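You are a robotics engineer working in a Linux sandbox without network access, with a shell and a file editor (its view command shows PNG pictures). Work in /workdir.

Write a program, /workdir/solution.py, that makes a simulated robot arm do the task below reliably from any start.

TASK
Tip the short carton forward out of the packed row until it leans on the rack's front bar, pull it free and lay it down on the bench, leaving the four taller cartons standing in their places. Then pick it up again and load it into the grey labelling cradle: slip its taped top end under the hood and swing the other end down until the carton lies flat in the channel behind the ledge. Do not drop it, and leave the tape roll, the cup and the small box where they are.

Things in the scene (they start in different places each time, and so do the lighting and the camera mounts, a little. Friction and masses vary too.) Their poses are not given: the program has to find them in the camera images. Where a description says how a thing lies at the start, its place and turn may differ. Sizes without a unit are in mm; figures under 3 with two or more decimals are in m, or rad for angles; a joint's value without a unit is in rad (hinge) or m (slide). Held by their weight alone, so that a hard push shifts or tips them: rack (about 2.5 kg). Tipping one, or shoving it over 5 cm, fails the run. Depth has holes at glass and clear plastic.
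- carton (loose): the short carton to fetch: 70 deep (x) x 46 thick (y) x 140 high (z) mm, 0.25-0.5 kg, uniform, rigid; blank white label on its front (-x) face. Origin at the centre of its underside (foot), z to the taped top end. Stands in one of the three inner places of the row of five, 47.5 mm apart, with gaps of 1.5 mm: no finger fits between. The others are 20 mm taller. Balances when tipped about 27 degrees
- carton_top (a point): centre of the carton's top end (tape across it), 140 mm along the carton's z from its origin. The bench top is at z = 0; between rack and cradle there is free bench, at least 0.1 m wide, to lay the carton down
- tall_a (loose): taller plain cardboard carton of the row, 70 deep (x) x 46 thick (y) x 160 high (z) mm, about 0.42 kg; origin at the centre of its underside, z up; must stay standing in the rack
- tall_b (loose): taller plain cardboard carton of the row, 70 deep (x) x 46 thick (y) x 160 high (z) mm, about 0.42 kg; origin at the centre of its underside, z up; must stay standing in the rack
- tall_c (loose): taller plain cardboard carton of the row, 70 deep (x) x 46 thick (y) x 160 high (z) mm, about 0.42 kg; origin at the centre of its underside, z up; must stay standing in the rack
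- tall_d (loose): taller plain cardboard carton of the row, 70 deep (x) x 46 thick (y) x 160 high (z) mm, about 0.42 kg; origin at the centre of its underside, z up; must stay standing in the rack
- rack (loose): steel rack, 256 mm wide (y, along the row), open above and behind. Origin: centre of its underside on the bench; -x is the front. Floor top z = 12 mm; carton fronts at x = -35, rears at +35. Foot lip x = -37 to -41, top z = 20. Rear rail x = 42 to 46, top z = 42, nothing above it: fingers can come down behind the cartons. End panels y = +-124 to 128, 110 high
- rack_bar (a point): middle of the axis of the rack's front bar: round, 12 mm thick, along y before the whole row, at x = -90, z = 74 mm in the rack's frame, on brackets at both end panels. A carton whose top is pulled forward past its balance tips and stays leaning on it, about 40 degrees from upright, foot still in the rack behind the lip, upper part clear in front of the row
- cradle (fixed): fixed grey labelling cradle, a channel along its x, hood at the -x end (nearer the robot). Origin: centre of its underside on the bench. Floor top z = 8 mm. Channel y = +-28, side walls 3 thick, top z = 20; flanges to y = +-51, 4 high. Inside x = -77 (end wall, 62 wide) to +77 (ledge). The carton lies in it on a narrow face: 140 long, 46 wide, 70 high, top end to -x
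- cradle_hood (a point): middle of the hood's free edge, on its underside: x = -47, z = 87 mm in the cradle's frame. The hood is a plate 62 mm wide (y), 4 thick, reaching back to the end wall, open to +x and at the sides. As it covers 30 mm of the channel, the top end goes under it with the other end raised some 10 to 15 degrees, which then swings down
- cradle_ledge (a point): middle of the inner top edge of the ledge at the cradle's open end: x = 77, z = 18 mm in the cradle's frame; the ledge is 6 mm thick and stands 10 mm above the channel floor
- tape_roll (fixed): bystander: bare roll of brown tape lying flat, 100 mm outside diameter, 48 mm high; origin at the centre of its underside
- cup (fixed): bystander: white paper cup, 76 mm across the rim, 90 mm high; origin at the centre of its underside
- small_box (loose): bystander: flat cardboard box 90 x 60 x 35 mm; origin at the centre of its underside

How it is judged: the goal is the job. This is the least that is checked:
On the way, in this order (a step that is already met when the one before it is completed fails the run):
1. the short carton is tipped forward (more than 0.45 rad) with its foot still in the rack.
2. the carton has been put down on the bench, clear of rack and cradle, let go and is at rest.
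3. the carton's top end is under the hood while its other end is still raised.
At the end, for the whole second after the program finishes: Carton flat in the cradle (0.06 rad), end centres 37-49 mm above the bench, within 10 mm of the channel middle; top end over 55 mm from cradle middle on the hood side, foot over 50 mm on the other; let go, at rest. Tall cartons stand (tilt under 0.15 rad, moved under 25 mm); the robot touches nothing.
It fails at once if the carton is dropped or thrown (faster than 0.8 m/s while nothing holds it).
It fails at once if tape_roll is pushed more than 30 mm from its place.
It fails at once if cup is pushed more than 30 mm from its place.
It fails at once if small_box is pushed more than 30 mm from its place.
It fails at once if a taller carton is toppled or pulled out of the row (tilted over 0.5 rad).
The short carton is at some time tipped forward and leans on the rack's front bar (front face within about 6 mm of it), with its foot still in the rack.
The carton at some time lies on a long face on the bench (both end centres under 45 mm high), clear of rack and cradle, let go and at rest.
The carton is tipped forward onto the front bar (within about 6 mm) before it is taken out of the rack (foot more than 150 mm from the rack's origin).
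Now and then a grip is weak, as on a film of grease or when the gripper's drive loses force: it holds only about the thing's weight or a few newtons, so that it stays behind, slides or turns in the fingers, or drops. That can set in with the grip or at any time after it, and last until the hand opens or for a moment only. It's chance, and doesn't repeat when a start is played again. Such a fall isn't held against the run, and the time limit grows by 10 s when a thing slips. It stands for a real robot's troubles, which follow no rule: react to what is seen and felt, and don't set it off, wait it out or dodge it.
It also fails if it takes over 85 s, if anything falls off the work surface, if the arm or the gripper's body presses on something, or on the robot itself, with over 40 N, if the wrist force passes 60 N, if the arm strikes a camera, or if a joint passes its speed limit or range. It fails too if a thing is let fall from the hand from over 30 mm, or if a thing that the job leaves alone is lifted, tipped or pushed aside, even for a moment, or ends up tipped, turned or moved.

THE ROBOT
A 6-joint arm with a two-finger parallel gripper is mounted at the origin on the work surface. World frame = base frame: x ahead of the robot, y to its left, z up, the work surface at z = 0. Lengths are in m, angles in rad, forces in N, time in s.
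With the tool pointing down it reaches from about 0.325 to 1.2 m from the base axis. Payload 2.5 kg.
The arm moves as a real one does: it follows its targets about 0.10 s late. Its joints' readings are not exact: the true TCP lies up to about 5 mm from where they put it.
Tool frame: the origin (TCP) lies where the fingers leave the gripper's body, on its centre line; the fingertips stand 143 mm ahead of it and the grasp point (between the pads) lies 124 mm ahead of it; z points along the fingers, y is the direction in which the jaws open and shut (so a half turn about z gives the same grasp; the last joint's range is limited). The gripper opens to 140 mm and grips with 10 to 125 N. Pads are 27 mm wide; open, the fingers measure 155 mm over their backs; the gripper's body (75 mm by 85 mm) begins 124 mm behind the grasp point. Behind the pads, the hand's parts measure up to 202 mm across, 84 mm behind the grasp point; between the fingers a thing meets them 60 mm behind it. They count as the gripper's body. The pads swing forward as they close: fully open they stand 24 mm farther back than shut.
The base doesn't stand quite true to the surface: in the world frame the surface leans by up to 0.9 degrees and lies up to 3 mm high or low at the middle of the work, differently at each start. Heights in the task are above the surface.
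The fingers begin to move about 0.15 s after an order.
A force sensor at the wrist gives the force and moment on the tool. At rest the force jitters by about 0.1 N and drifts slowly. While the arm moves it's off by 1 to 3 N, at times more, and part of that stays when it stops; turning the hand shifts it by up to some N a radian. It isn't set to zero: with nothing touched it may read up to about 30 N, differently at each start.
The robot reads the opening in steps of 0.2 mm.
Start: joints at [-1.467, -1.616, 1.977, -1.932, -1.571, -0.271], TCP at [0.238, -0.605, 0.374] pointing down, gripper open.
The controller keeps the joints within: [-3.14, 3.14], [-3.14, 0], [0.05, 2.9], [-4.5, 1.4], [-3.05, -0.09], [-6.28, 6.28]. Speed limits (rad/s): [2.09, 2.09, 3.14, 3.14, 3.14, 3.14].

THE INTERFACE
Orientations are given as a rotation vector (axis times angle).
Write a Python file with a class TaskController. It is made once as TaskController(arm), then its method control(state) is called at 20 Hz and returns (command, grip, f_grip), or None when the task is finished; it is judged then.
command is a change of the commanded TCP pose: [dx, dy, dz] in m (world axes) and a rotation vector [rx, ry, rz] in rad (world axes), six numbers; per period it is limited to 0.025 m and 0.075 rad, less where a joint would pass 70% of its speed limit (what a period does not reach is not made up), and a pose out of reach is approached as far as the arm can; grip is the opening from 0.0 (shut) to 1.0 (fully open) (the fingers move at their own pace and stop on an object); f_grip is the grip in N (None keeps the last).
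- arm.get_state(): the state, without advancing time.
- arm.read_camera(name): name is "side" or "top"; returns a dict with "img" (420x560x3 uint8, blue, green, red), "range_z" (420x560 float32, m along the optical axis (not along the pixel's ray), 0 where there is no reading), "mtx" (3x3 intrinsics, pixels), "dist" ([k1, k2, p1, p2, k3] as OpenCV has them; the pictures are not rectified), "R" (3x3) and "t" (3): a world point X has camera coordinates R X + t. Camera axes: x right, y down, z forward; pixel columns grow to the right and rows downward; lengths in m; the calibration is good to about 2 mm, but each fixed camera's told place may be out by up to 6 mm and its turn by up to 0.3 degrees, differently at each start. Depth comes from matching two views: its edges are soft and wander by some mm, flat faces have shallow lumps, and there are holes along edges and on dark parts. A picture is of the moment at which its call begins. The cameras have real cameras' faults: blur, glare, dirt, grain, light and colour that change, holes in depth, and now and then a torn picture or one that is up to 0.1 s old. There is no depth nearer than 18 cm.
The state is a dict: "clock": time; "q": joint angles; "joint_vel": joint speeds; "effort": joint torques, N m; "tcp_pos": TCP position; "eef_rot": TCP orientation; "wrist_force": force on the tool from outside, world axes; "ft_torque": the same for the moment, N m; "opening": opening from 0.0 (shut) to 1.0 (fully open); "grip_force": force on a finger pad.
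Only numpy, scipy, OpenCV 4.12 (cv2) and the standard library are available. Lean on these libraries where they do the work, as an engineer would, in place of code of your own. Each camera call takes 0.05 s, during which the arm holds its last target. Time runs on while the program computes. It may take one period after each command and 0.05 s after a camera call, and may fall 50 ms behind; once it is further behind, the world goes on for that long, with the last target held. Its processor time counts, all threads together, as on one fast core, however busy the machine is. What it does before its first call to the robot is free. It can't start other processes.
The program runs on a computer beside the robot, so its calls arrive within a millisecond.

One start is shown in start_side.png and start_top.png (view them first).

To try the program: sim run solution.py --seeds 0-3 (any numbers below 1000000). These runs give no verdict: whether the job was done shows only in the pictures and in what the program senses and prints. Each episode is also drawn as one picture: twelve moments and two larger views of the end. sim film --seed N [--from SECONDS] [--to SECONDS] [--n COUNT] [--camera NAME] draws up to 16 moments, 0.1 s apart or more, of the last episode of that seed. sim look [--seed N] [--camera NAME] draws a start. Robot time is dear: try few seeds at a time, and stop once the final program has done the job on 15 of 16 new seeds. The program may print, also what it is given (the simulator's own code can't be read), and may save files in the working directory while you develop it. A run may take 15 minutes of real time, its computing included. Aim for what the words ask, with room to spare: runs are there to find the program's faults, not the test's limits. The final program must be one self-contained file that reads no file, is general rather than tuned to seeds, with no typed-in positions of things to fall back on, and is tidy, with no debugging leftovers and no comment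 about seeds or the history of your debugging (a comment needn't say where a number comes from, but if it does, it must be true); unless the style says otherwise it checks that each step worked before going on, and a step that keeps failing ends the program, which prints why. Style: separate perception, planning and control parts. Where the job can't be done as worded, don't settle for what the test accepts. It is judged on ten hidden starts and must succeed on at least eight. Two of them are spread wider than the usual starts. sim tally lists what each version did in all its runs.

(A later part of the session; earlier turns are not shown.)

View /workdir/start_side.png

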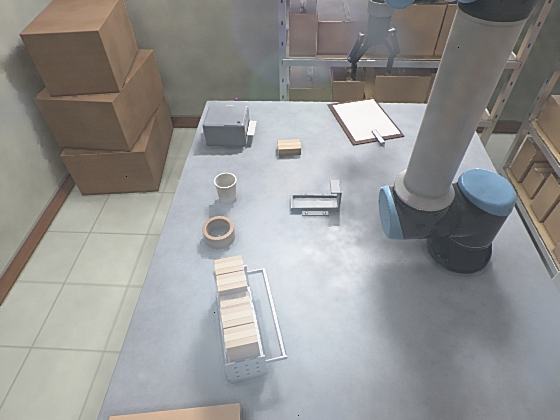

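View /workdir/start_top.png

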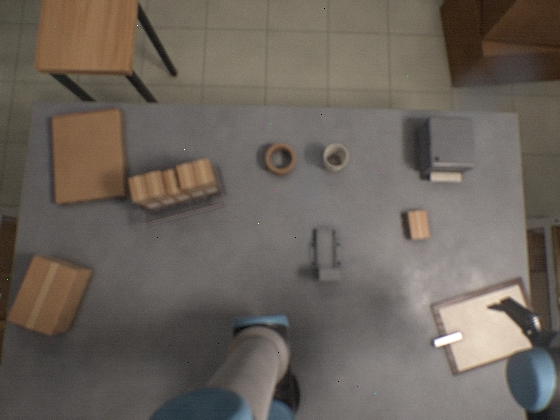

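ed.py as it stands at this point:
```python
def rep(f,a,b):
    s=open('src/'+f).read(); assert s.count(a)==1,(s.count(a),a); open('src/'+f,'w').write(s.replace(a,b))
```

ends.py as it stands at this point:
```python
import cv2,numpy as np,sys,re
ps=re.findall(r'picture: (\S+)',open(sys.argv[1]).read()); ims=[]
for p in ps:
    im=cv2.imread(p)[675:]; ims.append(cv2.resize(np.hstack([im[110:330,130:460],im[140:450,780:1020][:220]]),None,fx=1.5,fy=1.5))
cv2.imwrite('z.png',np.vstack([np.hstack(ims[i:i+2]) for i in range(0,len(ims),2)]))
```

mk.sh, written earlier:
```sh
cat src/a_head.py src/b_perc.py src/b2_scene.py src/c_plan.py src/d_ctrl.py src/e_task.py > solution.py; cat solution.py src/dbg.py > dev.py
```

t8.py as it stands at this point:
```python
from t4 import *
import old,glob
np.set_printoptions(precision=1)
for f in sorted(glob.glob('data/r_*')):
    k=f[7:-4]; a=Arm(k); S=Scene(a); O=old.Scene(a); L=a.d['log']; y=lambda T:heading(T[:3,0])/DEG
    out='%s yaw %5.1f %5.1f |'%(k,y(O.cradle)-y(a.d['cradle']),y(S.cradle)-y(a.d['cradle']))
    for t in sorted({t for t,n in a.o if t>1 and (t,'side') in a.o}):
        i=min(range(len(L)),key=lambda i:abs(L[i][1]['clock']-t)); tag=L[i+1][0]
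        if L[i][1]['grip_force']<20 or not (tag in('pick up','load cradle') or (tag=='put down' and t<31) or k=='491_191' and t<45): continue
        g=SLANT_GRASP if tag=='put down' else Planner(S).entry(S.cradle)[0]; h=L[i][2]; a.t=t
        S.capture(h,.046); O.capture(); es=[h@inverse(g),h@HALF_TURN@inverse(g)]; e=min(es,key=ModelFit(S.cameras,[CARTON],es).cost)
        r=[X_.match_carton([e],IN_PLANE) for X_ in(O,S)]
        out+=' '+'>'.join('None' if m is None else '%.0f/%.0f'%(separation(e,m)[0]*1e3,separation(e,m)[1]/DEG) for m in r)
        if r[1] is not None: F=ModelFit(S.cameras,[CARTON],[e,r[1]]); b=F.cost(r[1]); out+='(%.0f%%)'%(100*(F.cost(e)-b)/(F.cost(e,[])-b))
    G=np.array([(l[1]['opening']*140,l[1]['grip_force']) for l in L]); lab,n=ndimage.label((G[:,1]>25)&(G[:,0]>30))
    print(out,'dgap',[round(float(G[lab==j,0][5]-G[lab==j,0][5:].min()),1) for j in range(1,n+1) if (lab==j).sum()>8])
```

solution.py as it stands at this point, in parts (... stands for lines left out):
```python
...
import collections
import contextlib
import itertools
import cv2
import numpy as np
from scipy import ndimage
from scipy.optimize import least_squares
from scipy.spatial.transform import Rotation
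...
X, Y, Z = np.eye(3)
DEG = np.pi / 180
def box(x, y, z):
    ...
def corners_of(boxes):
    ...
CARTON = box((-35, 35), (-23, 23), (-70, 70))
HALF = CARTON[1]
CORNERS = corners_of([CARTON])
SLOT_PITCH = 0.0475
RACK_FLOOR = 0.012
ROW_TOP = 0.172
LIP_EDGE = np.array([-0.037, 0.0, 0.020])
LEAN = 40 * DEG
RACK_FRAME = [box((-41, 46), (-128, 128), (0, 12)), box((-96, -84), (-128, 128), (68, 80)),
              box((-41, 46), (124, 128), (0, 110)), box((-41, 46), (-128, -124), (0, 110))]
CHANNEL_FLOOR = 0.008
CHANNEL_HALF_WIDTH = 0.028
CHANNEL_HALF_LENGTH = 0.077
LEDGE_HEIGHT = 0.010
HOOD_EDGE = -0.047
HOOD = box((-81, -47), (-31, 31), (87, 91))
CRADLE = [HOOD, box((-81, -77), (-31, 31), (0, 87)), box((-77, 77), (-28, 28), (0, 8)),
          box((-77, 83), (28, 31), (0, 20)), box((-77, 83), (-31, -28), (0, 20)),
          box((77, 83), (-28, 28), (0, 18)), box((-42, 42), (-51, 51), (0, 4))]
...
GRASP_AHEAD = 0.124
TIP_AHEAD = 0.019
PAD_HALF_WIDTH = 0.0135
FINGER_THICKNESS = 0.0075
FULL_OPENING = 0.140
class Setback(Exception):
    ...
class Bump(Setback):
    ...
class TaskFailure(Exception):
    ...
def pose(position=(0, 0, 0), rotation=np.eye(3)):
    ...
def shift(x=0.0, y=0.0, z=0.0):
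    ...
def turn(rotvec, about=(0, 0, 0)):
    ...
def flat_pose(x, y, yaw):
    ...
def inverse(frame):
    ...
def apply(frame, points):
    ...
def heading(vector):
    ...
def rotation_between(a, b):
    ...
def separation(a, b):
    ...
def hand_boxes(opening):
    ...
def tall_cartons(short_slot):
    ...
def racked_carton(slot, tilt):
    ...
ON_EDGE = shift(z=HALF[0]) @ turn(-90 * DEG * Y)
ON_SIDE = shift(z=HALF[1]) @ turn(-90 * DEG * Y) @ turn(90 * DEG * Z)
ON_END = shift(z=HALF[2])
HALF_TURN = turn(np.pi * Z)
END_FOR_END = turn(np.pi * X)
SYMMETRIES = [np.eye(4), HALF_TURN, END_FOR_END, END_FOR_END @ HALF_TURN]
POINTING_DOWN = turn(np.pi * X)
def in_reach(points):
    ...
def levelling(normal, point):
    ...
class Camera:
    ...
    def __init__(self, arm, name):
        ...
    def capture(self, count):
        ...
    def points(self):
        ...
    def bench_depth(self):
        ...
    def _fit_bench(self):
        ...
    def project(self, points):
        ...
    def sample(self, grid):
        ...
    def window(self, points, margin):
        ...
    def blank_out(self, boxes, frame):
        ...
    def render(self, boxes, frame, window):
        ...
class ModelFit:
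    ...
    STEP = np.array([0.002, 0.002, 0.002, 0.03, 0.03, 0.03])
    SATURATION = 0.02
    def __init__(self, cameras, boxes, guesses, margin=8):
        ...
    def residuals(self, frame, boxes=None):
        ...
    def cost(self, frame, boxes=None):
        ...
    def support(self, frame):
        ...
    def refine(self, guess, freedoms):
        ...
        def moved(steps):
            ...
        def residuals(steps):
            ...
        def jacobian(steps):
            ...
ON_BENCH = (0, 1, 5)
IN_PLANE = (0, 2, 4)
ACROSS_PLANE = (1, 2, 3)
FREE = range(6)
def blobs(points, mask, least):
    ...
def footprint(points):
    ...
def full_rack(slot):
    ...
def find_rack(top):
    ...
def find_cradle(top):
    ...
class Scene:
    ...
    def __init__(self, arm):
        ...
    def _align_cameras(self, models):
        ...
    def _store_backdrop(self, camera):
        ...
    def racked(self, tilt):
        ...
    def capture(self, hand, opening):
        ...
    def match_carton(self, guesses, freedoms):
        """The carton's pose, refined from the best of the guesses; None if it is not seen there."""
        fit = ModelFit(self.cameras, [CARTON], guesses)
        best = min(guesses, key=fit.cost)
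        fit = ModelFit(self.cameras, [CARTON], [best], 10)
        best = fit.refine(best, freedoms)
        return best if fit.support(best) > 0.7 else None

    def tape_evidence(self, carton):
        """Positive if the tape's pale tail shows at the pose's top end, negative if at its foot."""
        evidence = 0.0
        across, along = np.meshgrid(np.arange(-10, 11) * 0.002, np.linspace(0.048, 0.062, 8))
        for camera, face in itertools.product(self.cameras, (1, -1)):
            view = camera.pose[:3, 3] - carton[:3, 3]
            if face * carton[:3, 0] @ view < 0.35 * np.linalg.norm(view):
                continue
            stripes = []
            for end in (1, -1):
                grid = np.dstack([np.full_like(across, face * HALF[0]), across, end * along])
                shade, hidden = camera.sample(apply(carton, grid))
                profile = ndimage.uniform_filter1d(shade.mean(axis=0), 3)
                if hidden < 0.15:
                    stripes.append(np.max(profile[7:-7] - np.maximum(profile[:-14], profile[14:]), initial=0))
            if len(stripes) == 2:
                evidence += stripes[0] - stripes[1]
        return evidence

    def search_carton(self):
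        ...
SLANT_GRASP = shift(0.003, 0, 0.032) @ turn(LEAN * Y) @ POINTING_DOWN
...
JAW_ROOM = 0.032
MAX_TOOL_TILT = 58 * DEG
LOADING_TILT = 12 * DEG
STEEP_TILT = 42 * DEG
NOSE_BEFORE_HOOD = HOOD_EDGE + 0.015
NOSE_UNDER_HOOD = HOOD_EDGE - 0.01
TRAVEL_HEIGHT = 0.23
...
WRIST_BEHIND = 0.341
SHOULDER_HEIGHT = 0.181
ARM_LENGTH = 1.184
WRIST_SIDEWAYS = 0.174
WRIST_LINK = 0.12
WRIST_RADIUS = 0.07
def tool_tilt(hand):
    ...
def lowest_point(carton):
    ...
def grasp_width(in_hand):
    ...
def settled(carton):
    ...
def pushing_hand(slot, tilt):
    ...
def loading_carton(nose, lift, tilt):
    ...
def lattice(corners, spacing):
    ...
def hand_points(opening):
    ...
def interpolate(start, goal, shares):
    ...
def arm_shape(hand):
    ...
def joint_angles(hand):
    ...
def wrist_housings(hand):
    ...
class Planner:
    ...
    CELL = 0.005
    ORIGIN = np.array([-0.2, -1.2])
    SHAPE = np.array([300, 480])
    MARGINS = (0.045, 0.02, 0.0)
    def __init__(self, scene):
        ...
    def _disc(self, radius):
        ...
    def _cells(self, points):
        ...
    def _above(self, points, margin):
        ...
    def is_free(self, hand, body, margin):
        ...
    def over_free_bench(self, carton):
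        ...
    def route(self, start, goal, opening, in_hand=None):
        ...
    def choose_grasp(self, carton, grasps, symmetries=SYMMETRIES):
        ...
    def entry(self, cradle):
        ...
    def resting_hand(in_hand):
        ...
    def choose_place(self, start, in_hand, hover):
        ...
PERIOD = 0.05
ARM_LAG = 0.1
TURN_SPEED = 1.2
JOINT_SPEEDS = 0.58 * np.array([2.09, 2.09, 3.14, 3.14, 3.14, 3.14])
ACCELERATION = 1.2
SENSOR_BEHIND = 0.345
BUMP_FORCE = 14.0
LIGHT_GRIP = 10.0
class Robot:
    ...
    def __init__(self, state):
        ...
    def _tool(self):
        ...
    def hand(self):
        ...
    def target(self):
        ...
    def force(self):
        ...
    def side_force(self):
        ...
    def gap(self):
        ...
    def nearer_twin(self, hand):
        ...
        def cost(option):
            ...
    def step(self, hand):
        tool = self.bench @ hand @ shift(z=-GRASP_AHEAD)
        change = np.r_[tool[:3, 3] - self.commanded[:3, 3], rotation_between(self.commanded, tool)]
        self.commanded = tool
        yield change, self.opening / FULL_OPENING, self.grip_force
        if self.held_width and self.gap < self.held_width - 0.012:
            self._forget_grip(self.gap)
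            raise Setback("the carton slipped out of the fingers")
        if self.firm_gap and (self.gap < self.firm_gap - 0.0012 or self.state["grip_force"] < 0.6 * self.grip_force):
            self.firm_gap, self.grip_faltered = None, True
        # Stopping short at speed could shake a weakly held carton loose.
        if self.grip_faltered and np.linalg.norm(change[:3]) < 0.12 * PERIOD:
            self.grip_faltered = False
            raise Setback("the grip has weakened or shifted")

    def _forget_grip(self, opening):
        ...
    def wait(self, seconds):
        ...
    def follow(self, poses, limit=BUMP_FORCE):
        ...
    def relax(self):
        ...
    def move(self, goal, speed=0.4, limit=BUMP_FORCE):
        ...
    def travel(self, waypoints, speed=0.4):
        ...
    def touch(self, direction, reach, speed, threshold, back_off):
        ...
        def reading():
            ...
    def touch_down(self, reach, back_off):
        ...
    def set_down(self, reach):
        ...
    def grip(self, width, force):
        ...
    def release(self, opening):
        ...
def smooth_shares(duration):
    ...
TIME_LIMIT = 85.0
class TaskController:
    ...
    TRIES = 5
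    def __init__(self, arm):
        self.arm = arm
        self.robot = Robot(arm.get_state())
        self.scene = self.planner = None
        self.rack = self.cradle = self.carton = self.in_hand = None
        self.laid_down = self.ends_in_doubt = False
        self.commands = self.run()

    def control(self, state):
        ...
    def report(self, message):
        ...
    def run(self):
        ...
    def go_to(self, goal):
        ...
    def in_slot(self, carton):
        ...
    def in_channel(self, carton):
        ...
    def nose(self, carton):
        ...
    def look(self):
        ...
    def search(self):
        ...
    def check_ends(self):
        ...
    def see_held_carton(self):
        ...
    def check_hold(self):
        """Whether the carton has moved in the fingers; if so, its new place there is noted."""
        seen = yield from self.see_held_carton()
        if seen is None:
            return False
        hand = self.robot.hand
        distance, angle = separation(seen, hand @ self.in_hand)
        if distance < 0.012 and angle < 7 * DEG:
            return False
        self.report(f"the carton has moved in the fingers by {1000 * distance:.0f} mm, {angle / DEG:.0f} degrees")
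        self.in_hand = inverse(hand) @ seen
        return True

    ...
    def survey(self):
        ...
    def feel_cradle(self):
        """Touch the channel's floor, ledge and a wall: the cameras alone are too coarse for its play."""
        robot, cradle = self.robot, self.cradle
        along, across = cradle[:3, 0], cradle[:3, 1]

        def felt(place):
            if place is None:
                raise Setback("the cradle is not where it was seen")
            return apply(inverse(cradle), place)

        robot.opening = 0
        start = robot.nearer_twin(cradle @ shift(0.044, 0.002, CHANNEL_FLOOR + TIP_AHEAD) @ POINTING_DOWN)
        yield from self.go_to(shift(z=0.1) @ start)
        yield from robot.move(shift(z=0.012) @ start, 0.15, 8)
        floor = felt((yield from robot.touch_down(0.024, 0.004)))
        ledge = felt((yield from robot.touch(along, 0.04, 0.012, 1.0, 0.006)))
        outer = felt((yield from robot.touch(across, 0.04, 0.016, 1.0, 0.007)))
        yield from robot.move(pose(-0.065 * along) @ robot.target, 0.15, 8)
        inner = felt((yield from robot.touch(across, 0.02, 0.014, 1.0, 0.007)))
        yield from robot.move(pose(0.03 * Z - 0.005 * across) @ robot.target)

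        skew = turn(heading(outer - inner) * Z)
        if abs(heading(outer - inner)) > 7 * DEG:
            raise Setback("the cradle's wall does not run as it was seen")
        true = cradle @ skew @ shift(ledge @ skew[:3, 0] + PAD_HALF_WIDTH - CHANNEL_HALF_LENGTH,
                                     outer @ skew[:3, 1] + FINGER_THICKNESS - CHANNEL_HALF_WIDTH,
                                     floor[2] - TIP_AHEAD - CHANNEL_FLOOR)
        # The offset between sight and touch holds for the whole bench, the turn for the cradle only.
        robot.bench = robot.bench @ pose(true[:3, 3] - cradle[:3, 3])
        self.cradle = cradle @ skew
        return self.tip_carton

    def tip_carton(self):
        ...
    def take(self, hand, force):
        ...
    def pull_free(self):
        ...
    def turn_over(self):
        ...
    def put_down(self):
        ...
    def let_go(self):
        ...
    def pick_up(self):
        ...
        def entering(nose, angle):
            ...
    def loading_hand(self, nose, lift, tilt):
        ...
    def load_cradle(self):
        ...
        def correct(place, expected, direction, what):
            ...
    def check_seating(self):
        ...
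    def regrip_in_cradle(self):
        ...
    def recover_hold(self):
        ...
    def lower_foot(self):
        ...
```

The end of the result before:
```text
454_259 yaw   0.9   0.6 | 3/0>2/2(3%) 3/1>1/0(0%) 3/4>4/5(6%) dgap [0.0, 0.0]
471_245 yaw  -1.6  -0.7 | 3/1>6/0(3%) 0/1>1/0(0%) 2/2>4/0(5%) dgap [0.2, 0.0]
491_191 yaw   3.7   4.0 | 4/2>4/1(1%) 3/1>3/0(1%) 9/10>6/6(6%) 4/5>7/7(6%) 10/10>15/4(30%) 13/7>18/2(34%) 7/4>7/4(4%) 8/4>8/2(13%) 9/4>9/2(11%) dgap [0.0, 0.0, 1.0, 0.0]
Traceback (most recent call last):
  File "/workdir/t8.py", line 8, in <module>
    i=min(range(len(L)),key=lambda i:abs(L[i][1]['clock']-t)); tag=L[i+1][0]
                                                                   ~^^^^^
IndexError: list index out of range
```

```bash
cd /workdir; sed -i 's/tag=L\[i+1\]\[0\]/tag=L[min(i+1,len(L)-1)][0]/' t8.py; OPENBLAS_NUM_THREADS=1 python3 t8.py
```

```text
454_259 yaw   0.9   0.6 | 3/0>2/2(3%) 3/1>1/0(0%) 3/4>4/5(6%) dgap [0.0, 0.0]
471_245 yaw  -1.6  -0.7 | 3/1>6/0(3%) 0/1>1/0(0%) 2/2>4/0(5%) dgap [0.2, 0.0]
491_191 yaw   3.7   4.0 | 4/2>4/1(1%) 3/1>3/0(1%) 9/10>6/6(6%) 4/5>7/7(6%) 10/10>15/4(30%) 13/7>18/2(34%) 7/4>7/4(4%) 8/4>8/2(13%) 9/4>9/2(11%) dgap [0.0, 0.0, 1.0, 0.0]
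496_133 yaw  -0.9   0.0 | 7/3>9/1(16%) dgap [0.2]
496_134 yaw  -0.6   0.0 | 2/2>1/0(0%) 1/1>0/2(0%) 2/1>2/1(4%) 2/2>3/2(2%) dgap [0.0, 0.0, 0.0]
514_311 yaw   1.5   1.0 | 4/1>3/1(4%) 7/1>7/1(8%) 5/1>7/1(11%) dgap [0.0, 0.2]
533_117 yaw   0.4   0.4 | 4/3>4/3(3%) 6/1>7/1(6%) 3/1>2/1(1%) 6/0>7/0(13%) dgap [0.0, 0.0]
537_189 yaw   0.3  -0.4 | 2/2>1/1(0%) 2/0>1/2(1%) 4/1>1/1(0%) 1/1>2/1(1%) 2/0>3/2(3%) dgap [0.0, 0.0]
546_186 yaw  -0.7  -0.5 | 1/3>3/1(4%) 7/3>9/2(10%) 1/3>1/2(0%) 3/0>4/1(6%) dgap [0.2, 0.0, 0.0]
567_195 yaw  -0.5  -0.7 | 2/1>2/0(2%) 6/0>6/1(6%) 4/1>4/2(6%) dgap [0.0, 0.2]
568_116 yaw  -0.2   0.2 | 1/1>1/0(0%) 5/1>7/0(5%) 2/14>4/17(20%) dgap [0.2, 0.2]
570_145 yaw   0.4   0.3 | 0/0>1/0(0%) 3/0>2/1(2%) 1/0>1/0(-0%) 0/1>1/3(2%) dgap [0.0, 0.0, 0.0, 0.0, 0.2]
579_229 yaw   0.5  -0.2 | 1/0>1/1(1%) 6/2>7/0(5%) 2/2>3/2(3%) dgap [0.0, 0.0]
580_294 yaw  -0.6  -0.6 | 3/2>2/1(2%) 4/1>4/2(4%) 3/1>1/2(1%) 3/1>4/1(5%) dgap [0.0, 0.0]
595_162 yaw   0.7   1.3 | 3/0>2/0(1%) 3/1>4/0(1%) 2/0>1/2(2%) 4/0>7/1(8%) dgap [0.0, 0.0]
609_156 yaw  -0.2   0.7 | 1/0>0/1(0%) 4/0>4/1(4%) 1/0>1/1(0%) 4/1>6/1(8%) dgap [0.0, 0.0, 0.0, 0.0]
623_234 yaw  -1.3  -1.5 | 1/0>0/0(0%) 2/1>1/3(1%) 6/3>5/3(2%) 4/2>4/1(6%) dgap [0.0, 0.0]
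637_245 yaw  -2.1  -1.4 | 3/2>3/2(2%) 3/2>5/2(4%) 5/2>3/0(1%) 3/2>4/0(3%) dgap [0.0, 0.0]
647_141 yaw   1.2   0.2 | 3/2>3/0(4%) 1/1>1/0(0%) 0/20>2/23(27%) dgap [0.0, 0.0, 0.2]
653_154 yaw  -0.6  -0.5 | 3/0>2/1(1%) 4/0>5/0(4%) 1/0>2/1(1%) 0/0>1/1(1%) dgap [0.0, 0.0, 0.0]
660_80 yaw   1.0   0.5 | 1/1>1/1(1%) 3/1>7/1(4%) 3/16>4/17(24%) dgap [0.0, 0.0]
673_142 yaw   0.3  -0.1 | 5/2>3/1(4%) 3/0>3/1(1%) 4/2>4/0(1%) 1/1>1/1(2%) 3/0>2/1(3%) dgap [0.0, 0.0]
675_161 yaw  -1.0  -1.3 | 2/0>2/1(1%) 2/0>3/1(2%) dgap [0.2, 0.0, 0.0]
```

```bash
cd /workdir; python3 - <<'E'
from ed import rep
f='e_task.py'
rep('d_ctrl.py',"firm_gap - 0.0012","firm_gap - 0.0005")
rep('b2_scene.py','''    def tape_evidence''','''    def clearly_better(self, carton, rival):
        """Whether one pose of the carton explains the pictures better than another by more than noise."""
        fit = ModelFit(self.cameras, [CARTON], [carton, rival])
        cost = fit.cost(carton)
        return fit.cost(rival) - cost > 0.11 * (fit.cost(carton, []) - cost)

    def tape_evidence''')
rep(f,'''        distance, angle = separation(seen, hand @ self.in_hand)
        if distance < 0.012 and angle < 7 * DEG:''','''        expected = hand @ self.in_hand
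        distance, angle = separation(seen, expected)
        if (distance < 0.012 and angle < 7 * DEG) or not self.scene.clearly_better(seen, expected):''')
rep(f,'''        start = robot.nearer_twin(cradle @ shift(0.044, 0.002, CHANNEL''','''        aim = next(self.probe_aims)
        start = robot.nearer_twin(cradle @ shift(0.044, aim, CHANNEL''')
rep(f,'''        yield from robot.move(shift(z=0.012) @ start, 0.15, 8)
        floor = felt((yield from robot.touch_down(0.024, 0.004)))
''','''        yield from robot.move(shift(z=0.019) @ start, 0.15, 8)
        floor = felt((yield from robot.touch(-Z, 0.031, 0.009, 2.0, 0.004)))
        if floor[2] - start[2, 3] > 0.0115:
            raise Setback("the fingers came down on the channel's wall")
''')
rep(f,"across, 0.04, 0.016, 1.0, 0.007","across, 0.044, 0.017, 1.0, 0.011")
rep(f,"across, 0.02, 0.014,","across, 0.026, 0.017,")
rep(f,"> 7 * DEG:\n            raise","> 12 * DEG:\n            raise")
rep(f,"        self.commands =","        self.probe_aims = itertools.cycle((0, -0.012, 0.012))\n        self.commands =")
E
sh mk.sh; sim run solution.py --seeds 200-207 > f2.txt; grep -E "^seed.*(ran|stopped)|peaks|setback|moved|giving|flat|done|Error|no time" f2.txt; python3 ends.py f2.txt; sim tally | tail -1
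```

View /workdir/z.png

```text
seed 200: ran (54.76 s, 0.21 s of it while the program computed)
  peaks (forces smoothed over 0.04 s; joint_speed as a share of its limit): {'wrist_N': 27.4, 'joint_speed': 0.46}
    [ 53.5 s] the carton's foot end is +0.3 mm from flat
    [ 53.5 s] done: the carton lies in the cradle
seed 201: ran (54.31 s, 0.26 s of it while the program computed)
  peaks (forces smoothed over 0.04 s; joint_speed as a share of its limit): {'wrist_N': 27.88, 'joint_speed': 0.56}
    [ 53.0 s] the carton's foot end is +0.3 mm from flat
    [ 53.0 s] done: the carton lies in the cradle
seed 202: ran (53.03 s, 0.28 s of it while the program computed)
  peaks (forces smoothed over 0.04 s; joint_speed as a share of its limit): {'wrist_N': 34.35, 'joint_speed': 0.61}
    [ 51.7 s] the carton's foot end is +0.3 mm from flat
    [ 51.7 s] done: the carton lies in the cradle
seed 203: ran (61.83 s, 0.23 s of it while the program computed)
  peaks (forces smoothed over 0.04 s; joint_speed as a share of its limit): {'wrist_N': 35.48, 'joint_speed': 0.54}
    [ 23.3 s] setback: the carton slipped out of the fingers
    [ 60.5 s] the carton's foot end is +0.3 mm from flat
    [ 60.5 s] done: the carton lies in the cradle
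seed 204: ran (54.34 s, 0.24 s of it while the program computed)
  peaks (forces smoothed over 0.04 s; joint_speed as a share of its limit): {'wrist_N': 15.73, 'joint_speed': 0.49}
    [ 53.0 s] the carton's foot end is +0.3 mm from flat
    [ 53.0 s] done: the carton lies in the cradle
seed 205: ran (60.21 s, 0.21 s of it while the program computed)
  peaks (forces smoothed over 0.04 s; joint_speed as a share of its limit): {'wrist_N': 32.88, 'joint_speed': 0.6}
    [ 34.0 s] setback: the grip has weakened or shifted
    [ 58.9 s] the carton's foot end is +0.3 mm from flat
    [ 58.9 s] done: the carton lies in the cradle
seed 206: ran (57.65 s, 0.2 s of it while the program computed)
  peaks (forces smoothed over 0.04 s; joint_speed as a share of its limit): {'wrist_N': 18.78, 'joint_speed': 0.51}
    [ 56.4 s] the carton's foot end is +0.3 mm from flat
    [ 56.4 s] done: the carton lies in the cradle
seed 207: ran (56.3 s, 0.25 s of it while the program computed)
  peaks (forces smoothed over 0.04 s; joint_speed as a share of its limit): {'wrist_N': 19.52, 'joint_speed': 0.53}
    [ 55.0 s] the carton's foot end is +0.3 mm from flat
    [ 55.0 s] done: the carton lies in the cradle
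version 21, solution.py as it stands: 8 runs, on seeds 200-207; peak wrist force 36 N, highest fall 0 mm, largest shift of a thing to be left alone 1 mm
```

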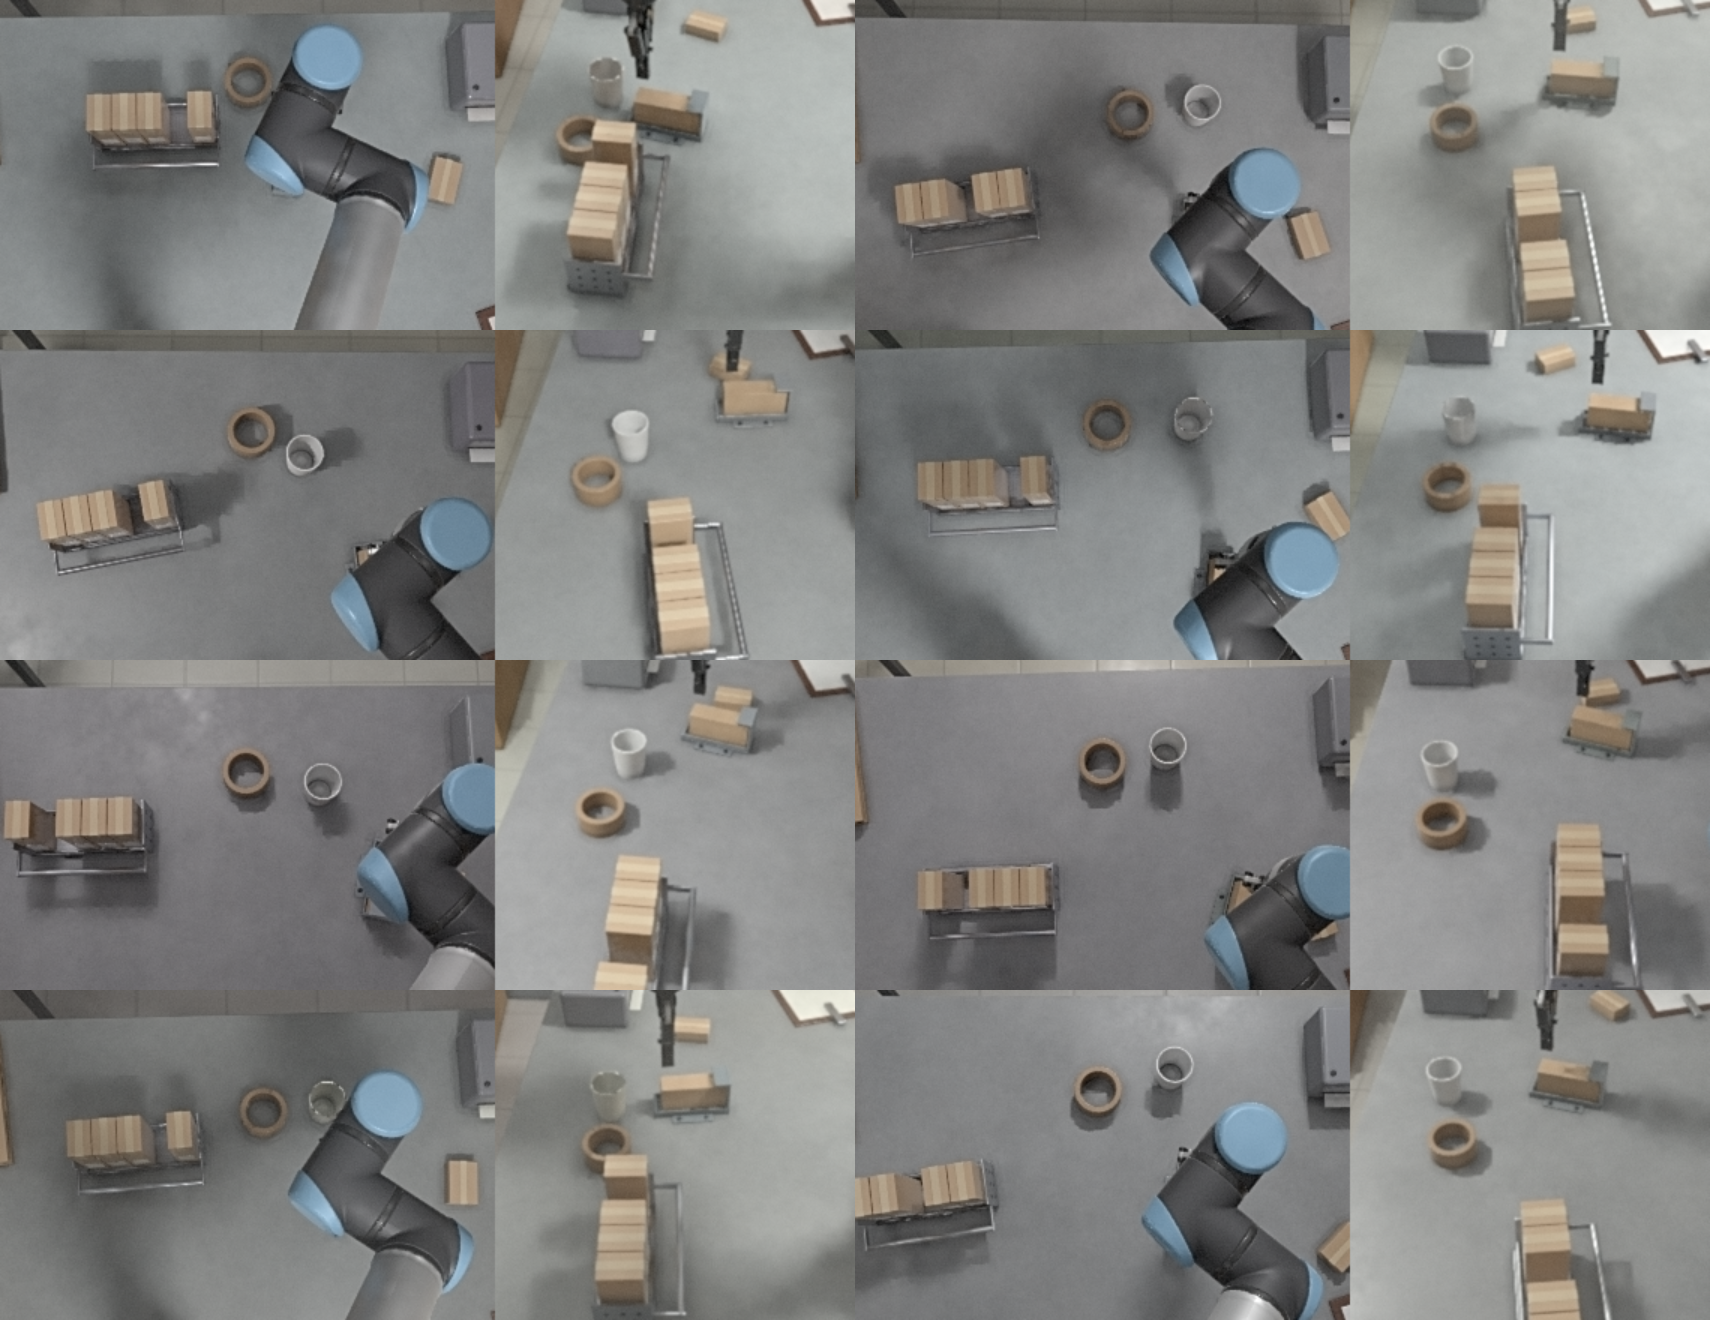

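```bash
cd /workdir; python3 - <<'E'
import re,ast
s=open('solution.py').read(); t=ast.parse(s)
n={x.name for x in ast.walk(t) if isinstance(x,(ast.FunctionDef,ast.ClassDef))}|{x.id for x in ast.walk(t) if isinstance(x,ast.Name) and isinstance(x.ctx,ast.Store)}
print('unused',[k for k in n if len(re.findall(r'\b'+k+r'\b',s))<2], 'long',sum(len(l)>120 for l in s.split('\n')),'lines',s.count('\n'),re.findall(r'seed|debug|pickle|open\(',s))
E
sim run solution.py --seeds 208-215 > f3.txt; grep -E "^seed.*(ran|stopped)|peaks|setback|moved|giving|flat|done|Error|no time" f3.txt; python3 ends.py f3.txt; sim tally | tail -1
```

View /workdir/z.png

```text
unused ['TaskController'] long 0 lines 1306 []
seed 208: ran (54.83 s, 0.23 s of it while the program computed)
  peaks (forces smoothed over 0.04 s; joint_speed as a share of its limit): {'wrist_N': 25.38, 'joint_speed': 0.62}
    [ 53.5 s] the carton's foot end is +0.3 mm from flat
    [ 53.5 s] done: the carton lies in the cradle
seed 209: ran (54.31 s, 0.26 s of it while the program computed)
  peaks (forces smoothed over 0.04 s; joint_speed as a share of its limit): {'wrist_N': 30.44, 'joint_speed': 0.53}
    [ 53.0 s] the carton's foot end is +0.3 mm from flat
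    [ 53.0 s] done: the carton lies in the cradle
seed 210: ran (56.58 s, 0.23 s of it while the program computed)
  peaks (forces smoothed over 0.04 s; joint_speed as a share of its limit): {'wrist_N': 17.59, 'joint_speed': 0.53}
    [ 55.3 s] the carton's foot end is +0.1 mm from flat
    [ 55.3 s] done: the carton lies in the cradle
seed 211: ran (56.23 s, 0.23 s of it while the program computed)
  peaks (forces smoothed over 0.04 s; joint_speed as a share of its limit): {'wrist_N': 29.14, 'joint_speed': 0.49}
    [ 54.9 s] the carton's foot end is +0.4 mm from flat
    [ 54.9 s] done: the carton lies in the cradle
seed 212: ran (54.89 s, 0.24 s of it while the program computed)
  peaks (forces smoothed over 0.04 s; joint_speed as a share of its limit): {'wrist_N': 14.26, 'joint_speed': 0.52}
    [ 53.6 s] the carton's foot end is +0.1 mm from flat
    [ 53.6 s] done: the carton lies in the cradle
seed 213: ran (56.22 s, 0.22 s of it while the program computed)
  peaks (forces smoothed over 0.04 s; joint_speed as a share of its limit): {'wrist_N': 29.3, 'joint_speed': 0.49}
    [ 54.9 s] the carton's foot end is +0.3 mm from flat
    [ 54.9 s] done: the carton lies in the cradle
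seed 214: ran (60.94 s, 0.24 s of it while the program computed)
  peaks (forces smoothed over 0.04 s; joint_speed as a share of its limit): {'wrist_N': 28.27, 'joint_speed': 0.6}
    [ 24.2 s] setback: the grip has weakened or shifted
    [ 59.6 s] the carton's foot end is +0.3 mm from flat
    [ 59.6 s] done: the carton lies in the cradle
seed 215: ran (54.1 s, 0.25 s of it while the program computed)
  peaks (forces smoothed over 0.04 s; joint_speed as a share of its limit): {'wrist_N': 14.56, 'joint_speed': 0.51}
    [ 52.8 s] the carton's foot end is +0.1 mm from flat
    [ 52.8 s] done: the carton lies in the cradle
version 21, solution.py as it stands: 16 runs, on seeds 200-215; peak wrist force 36 N, highest fall 0 mm, largest shift of a thing to be left alone 2 mm
```

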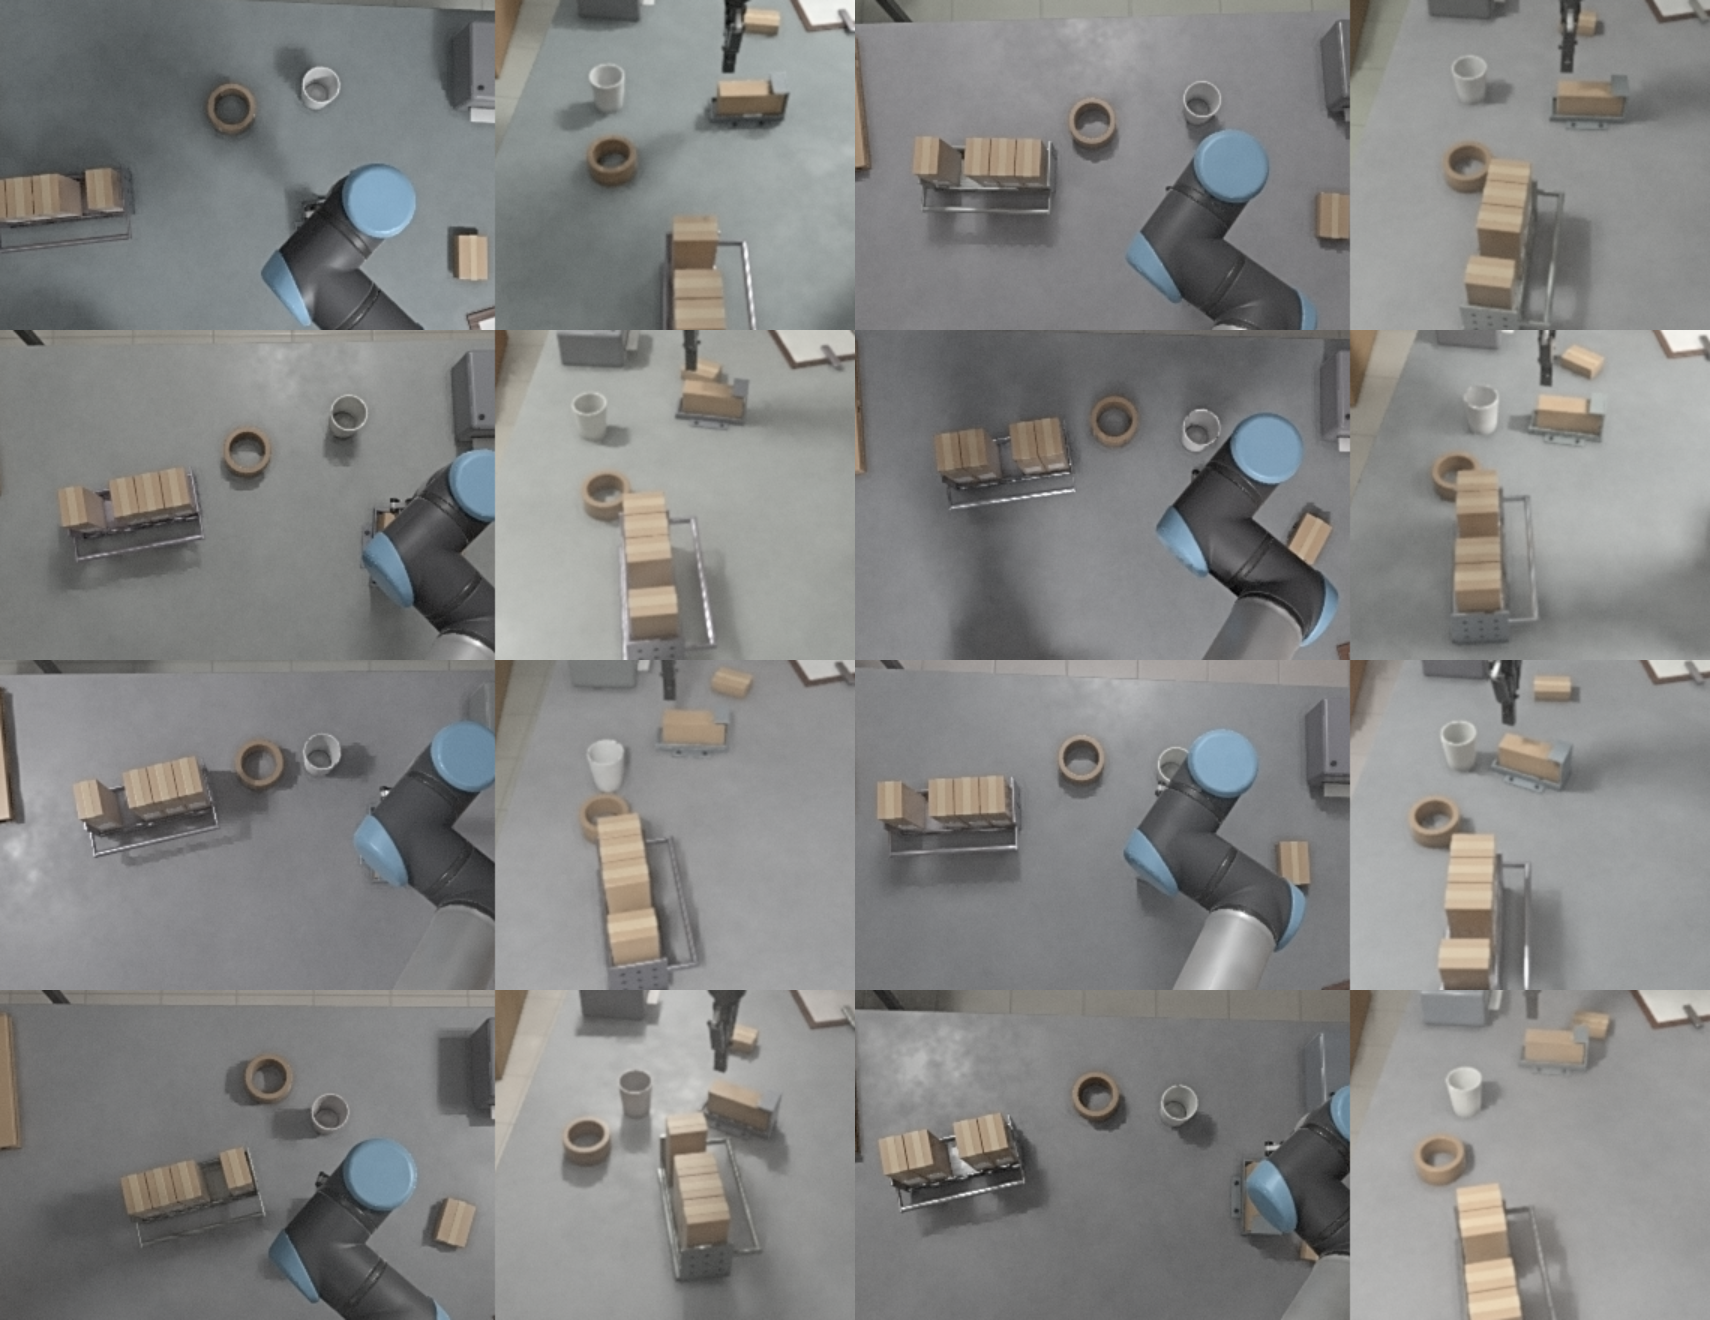

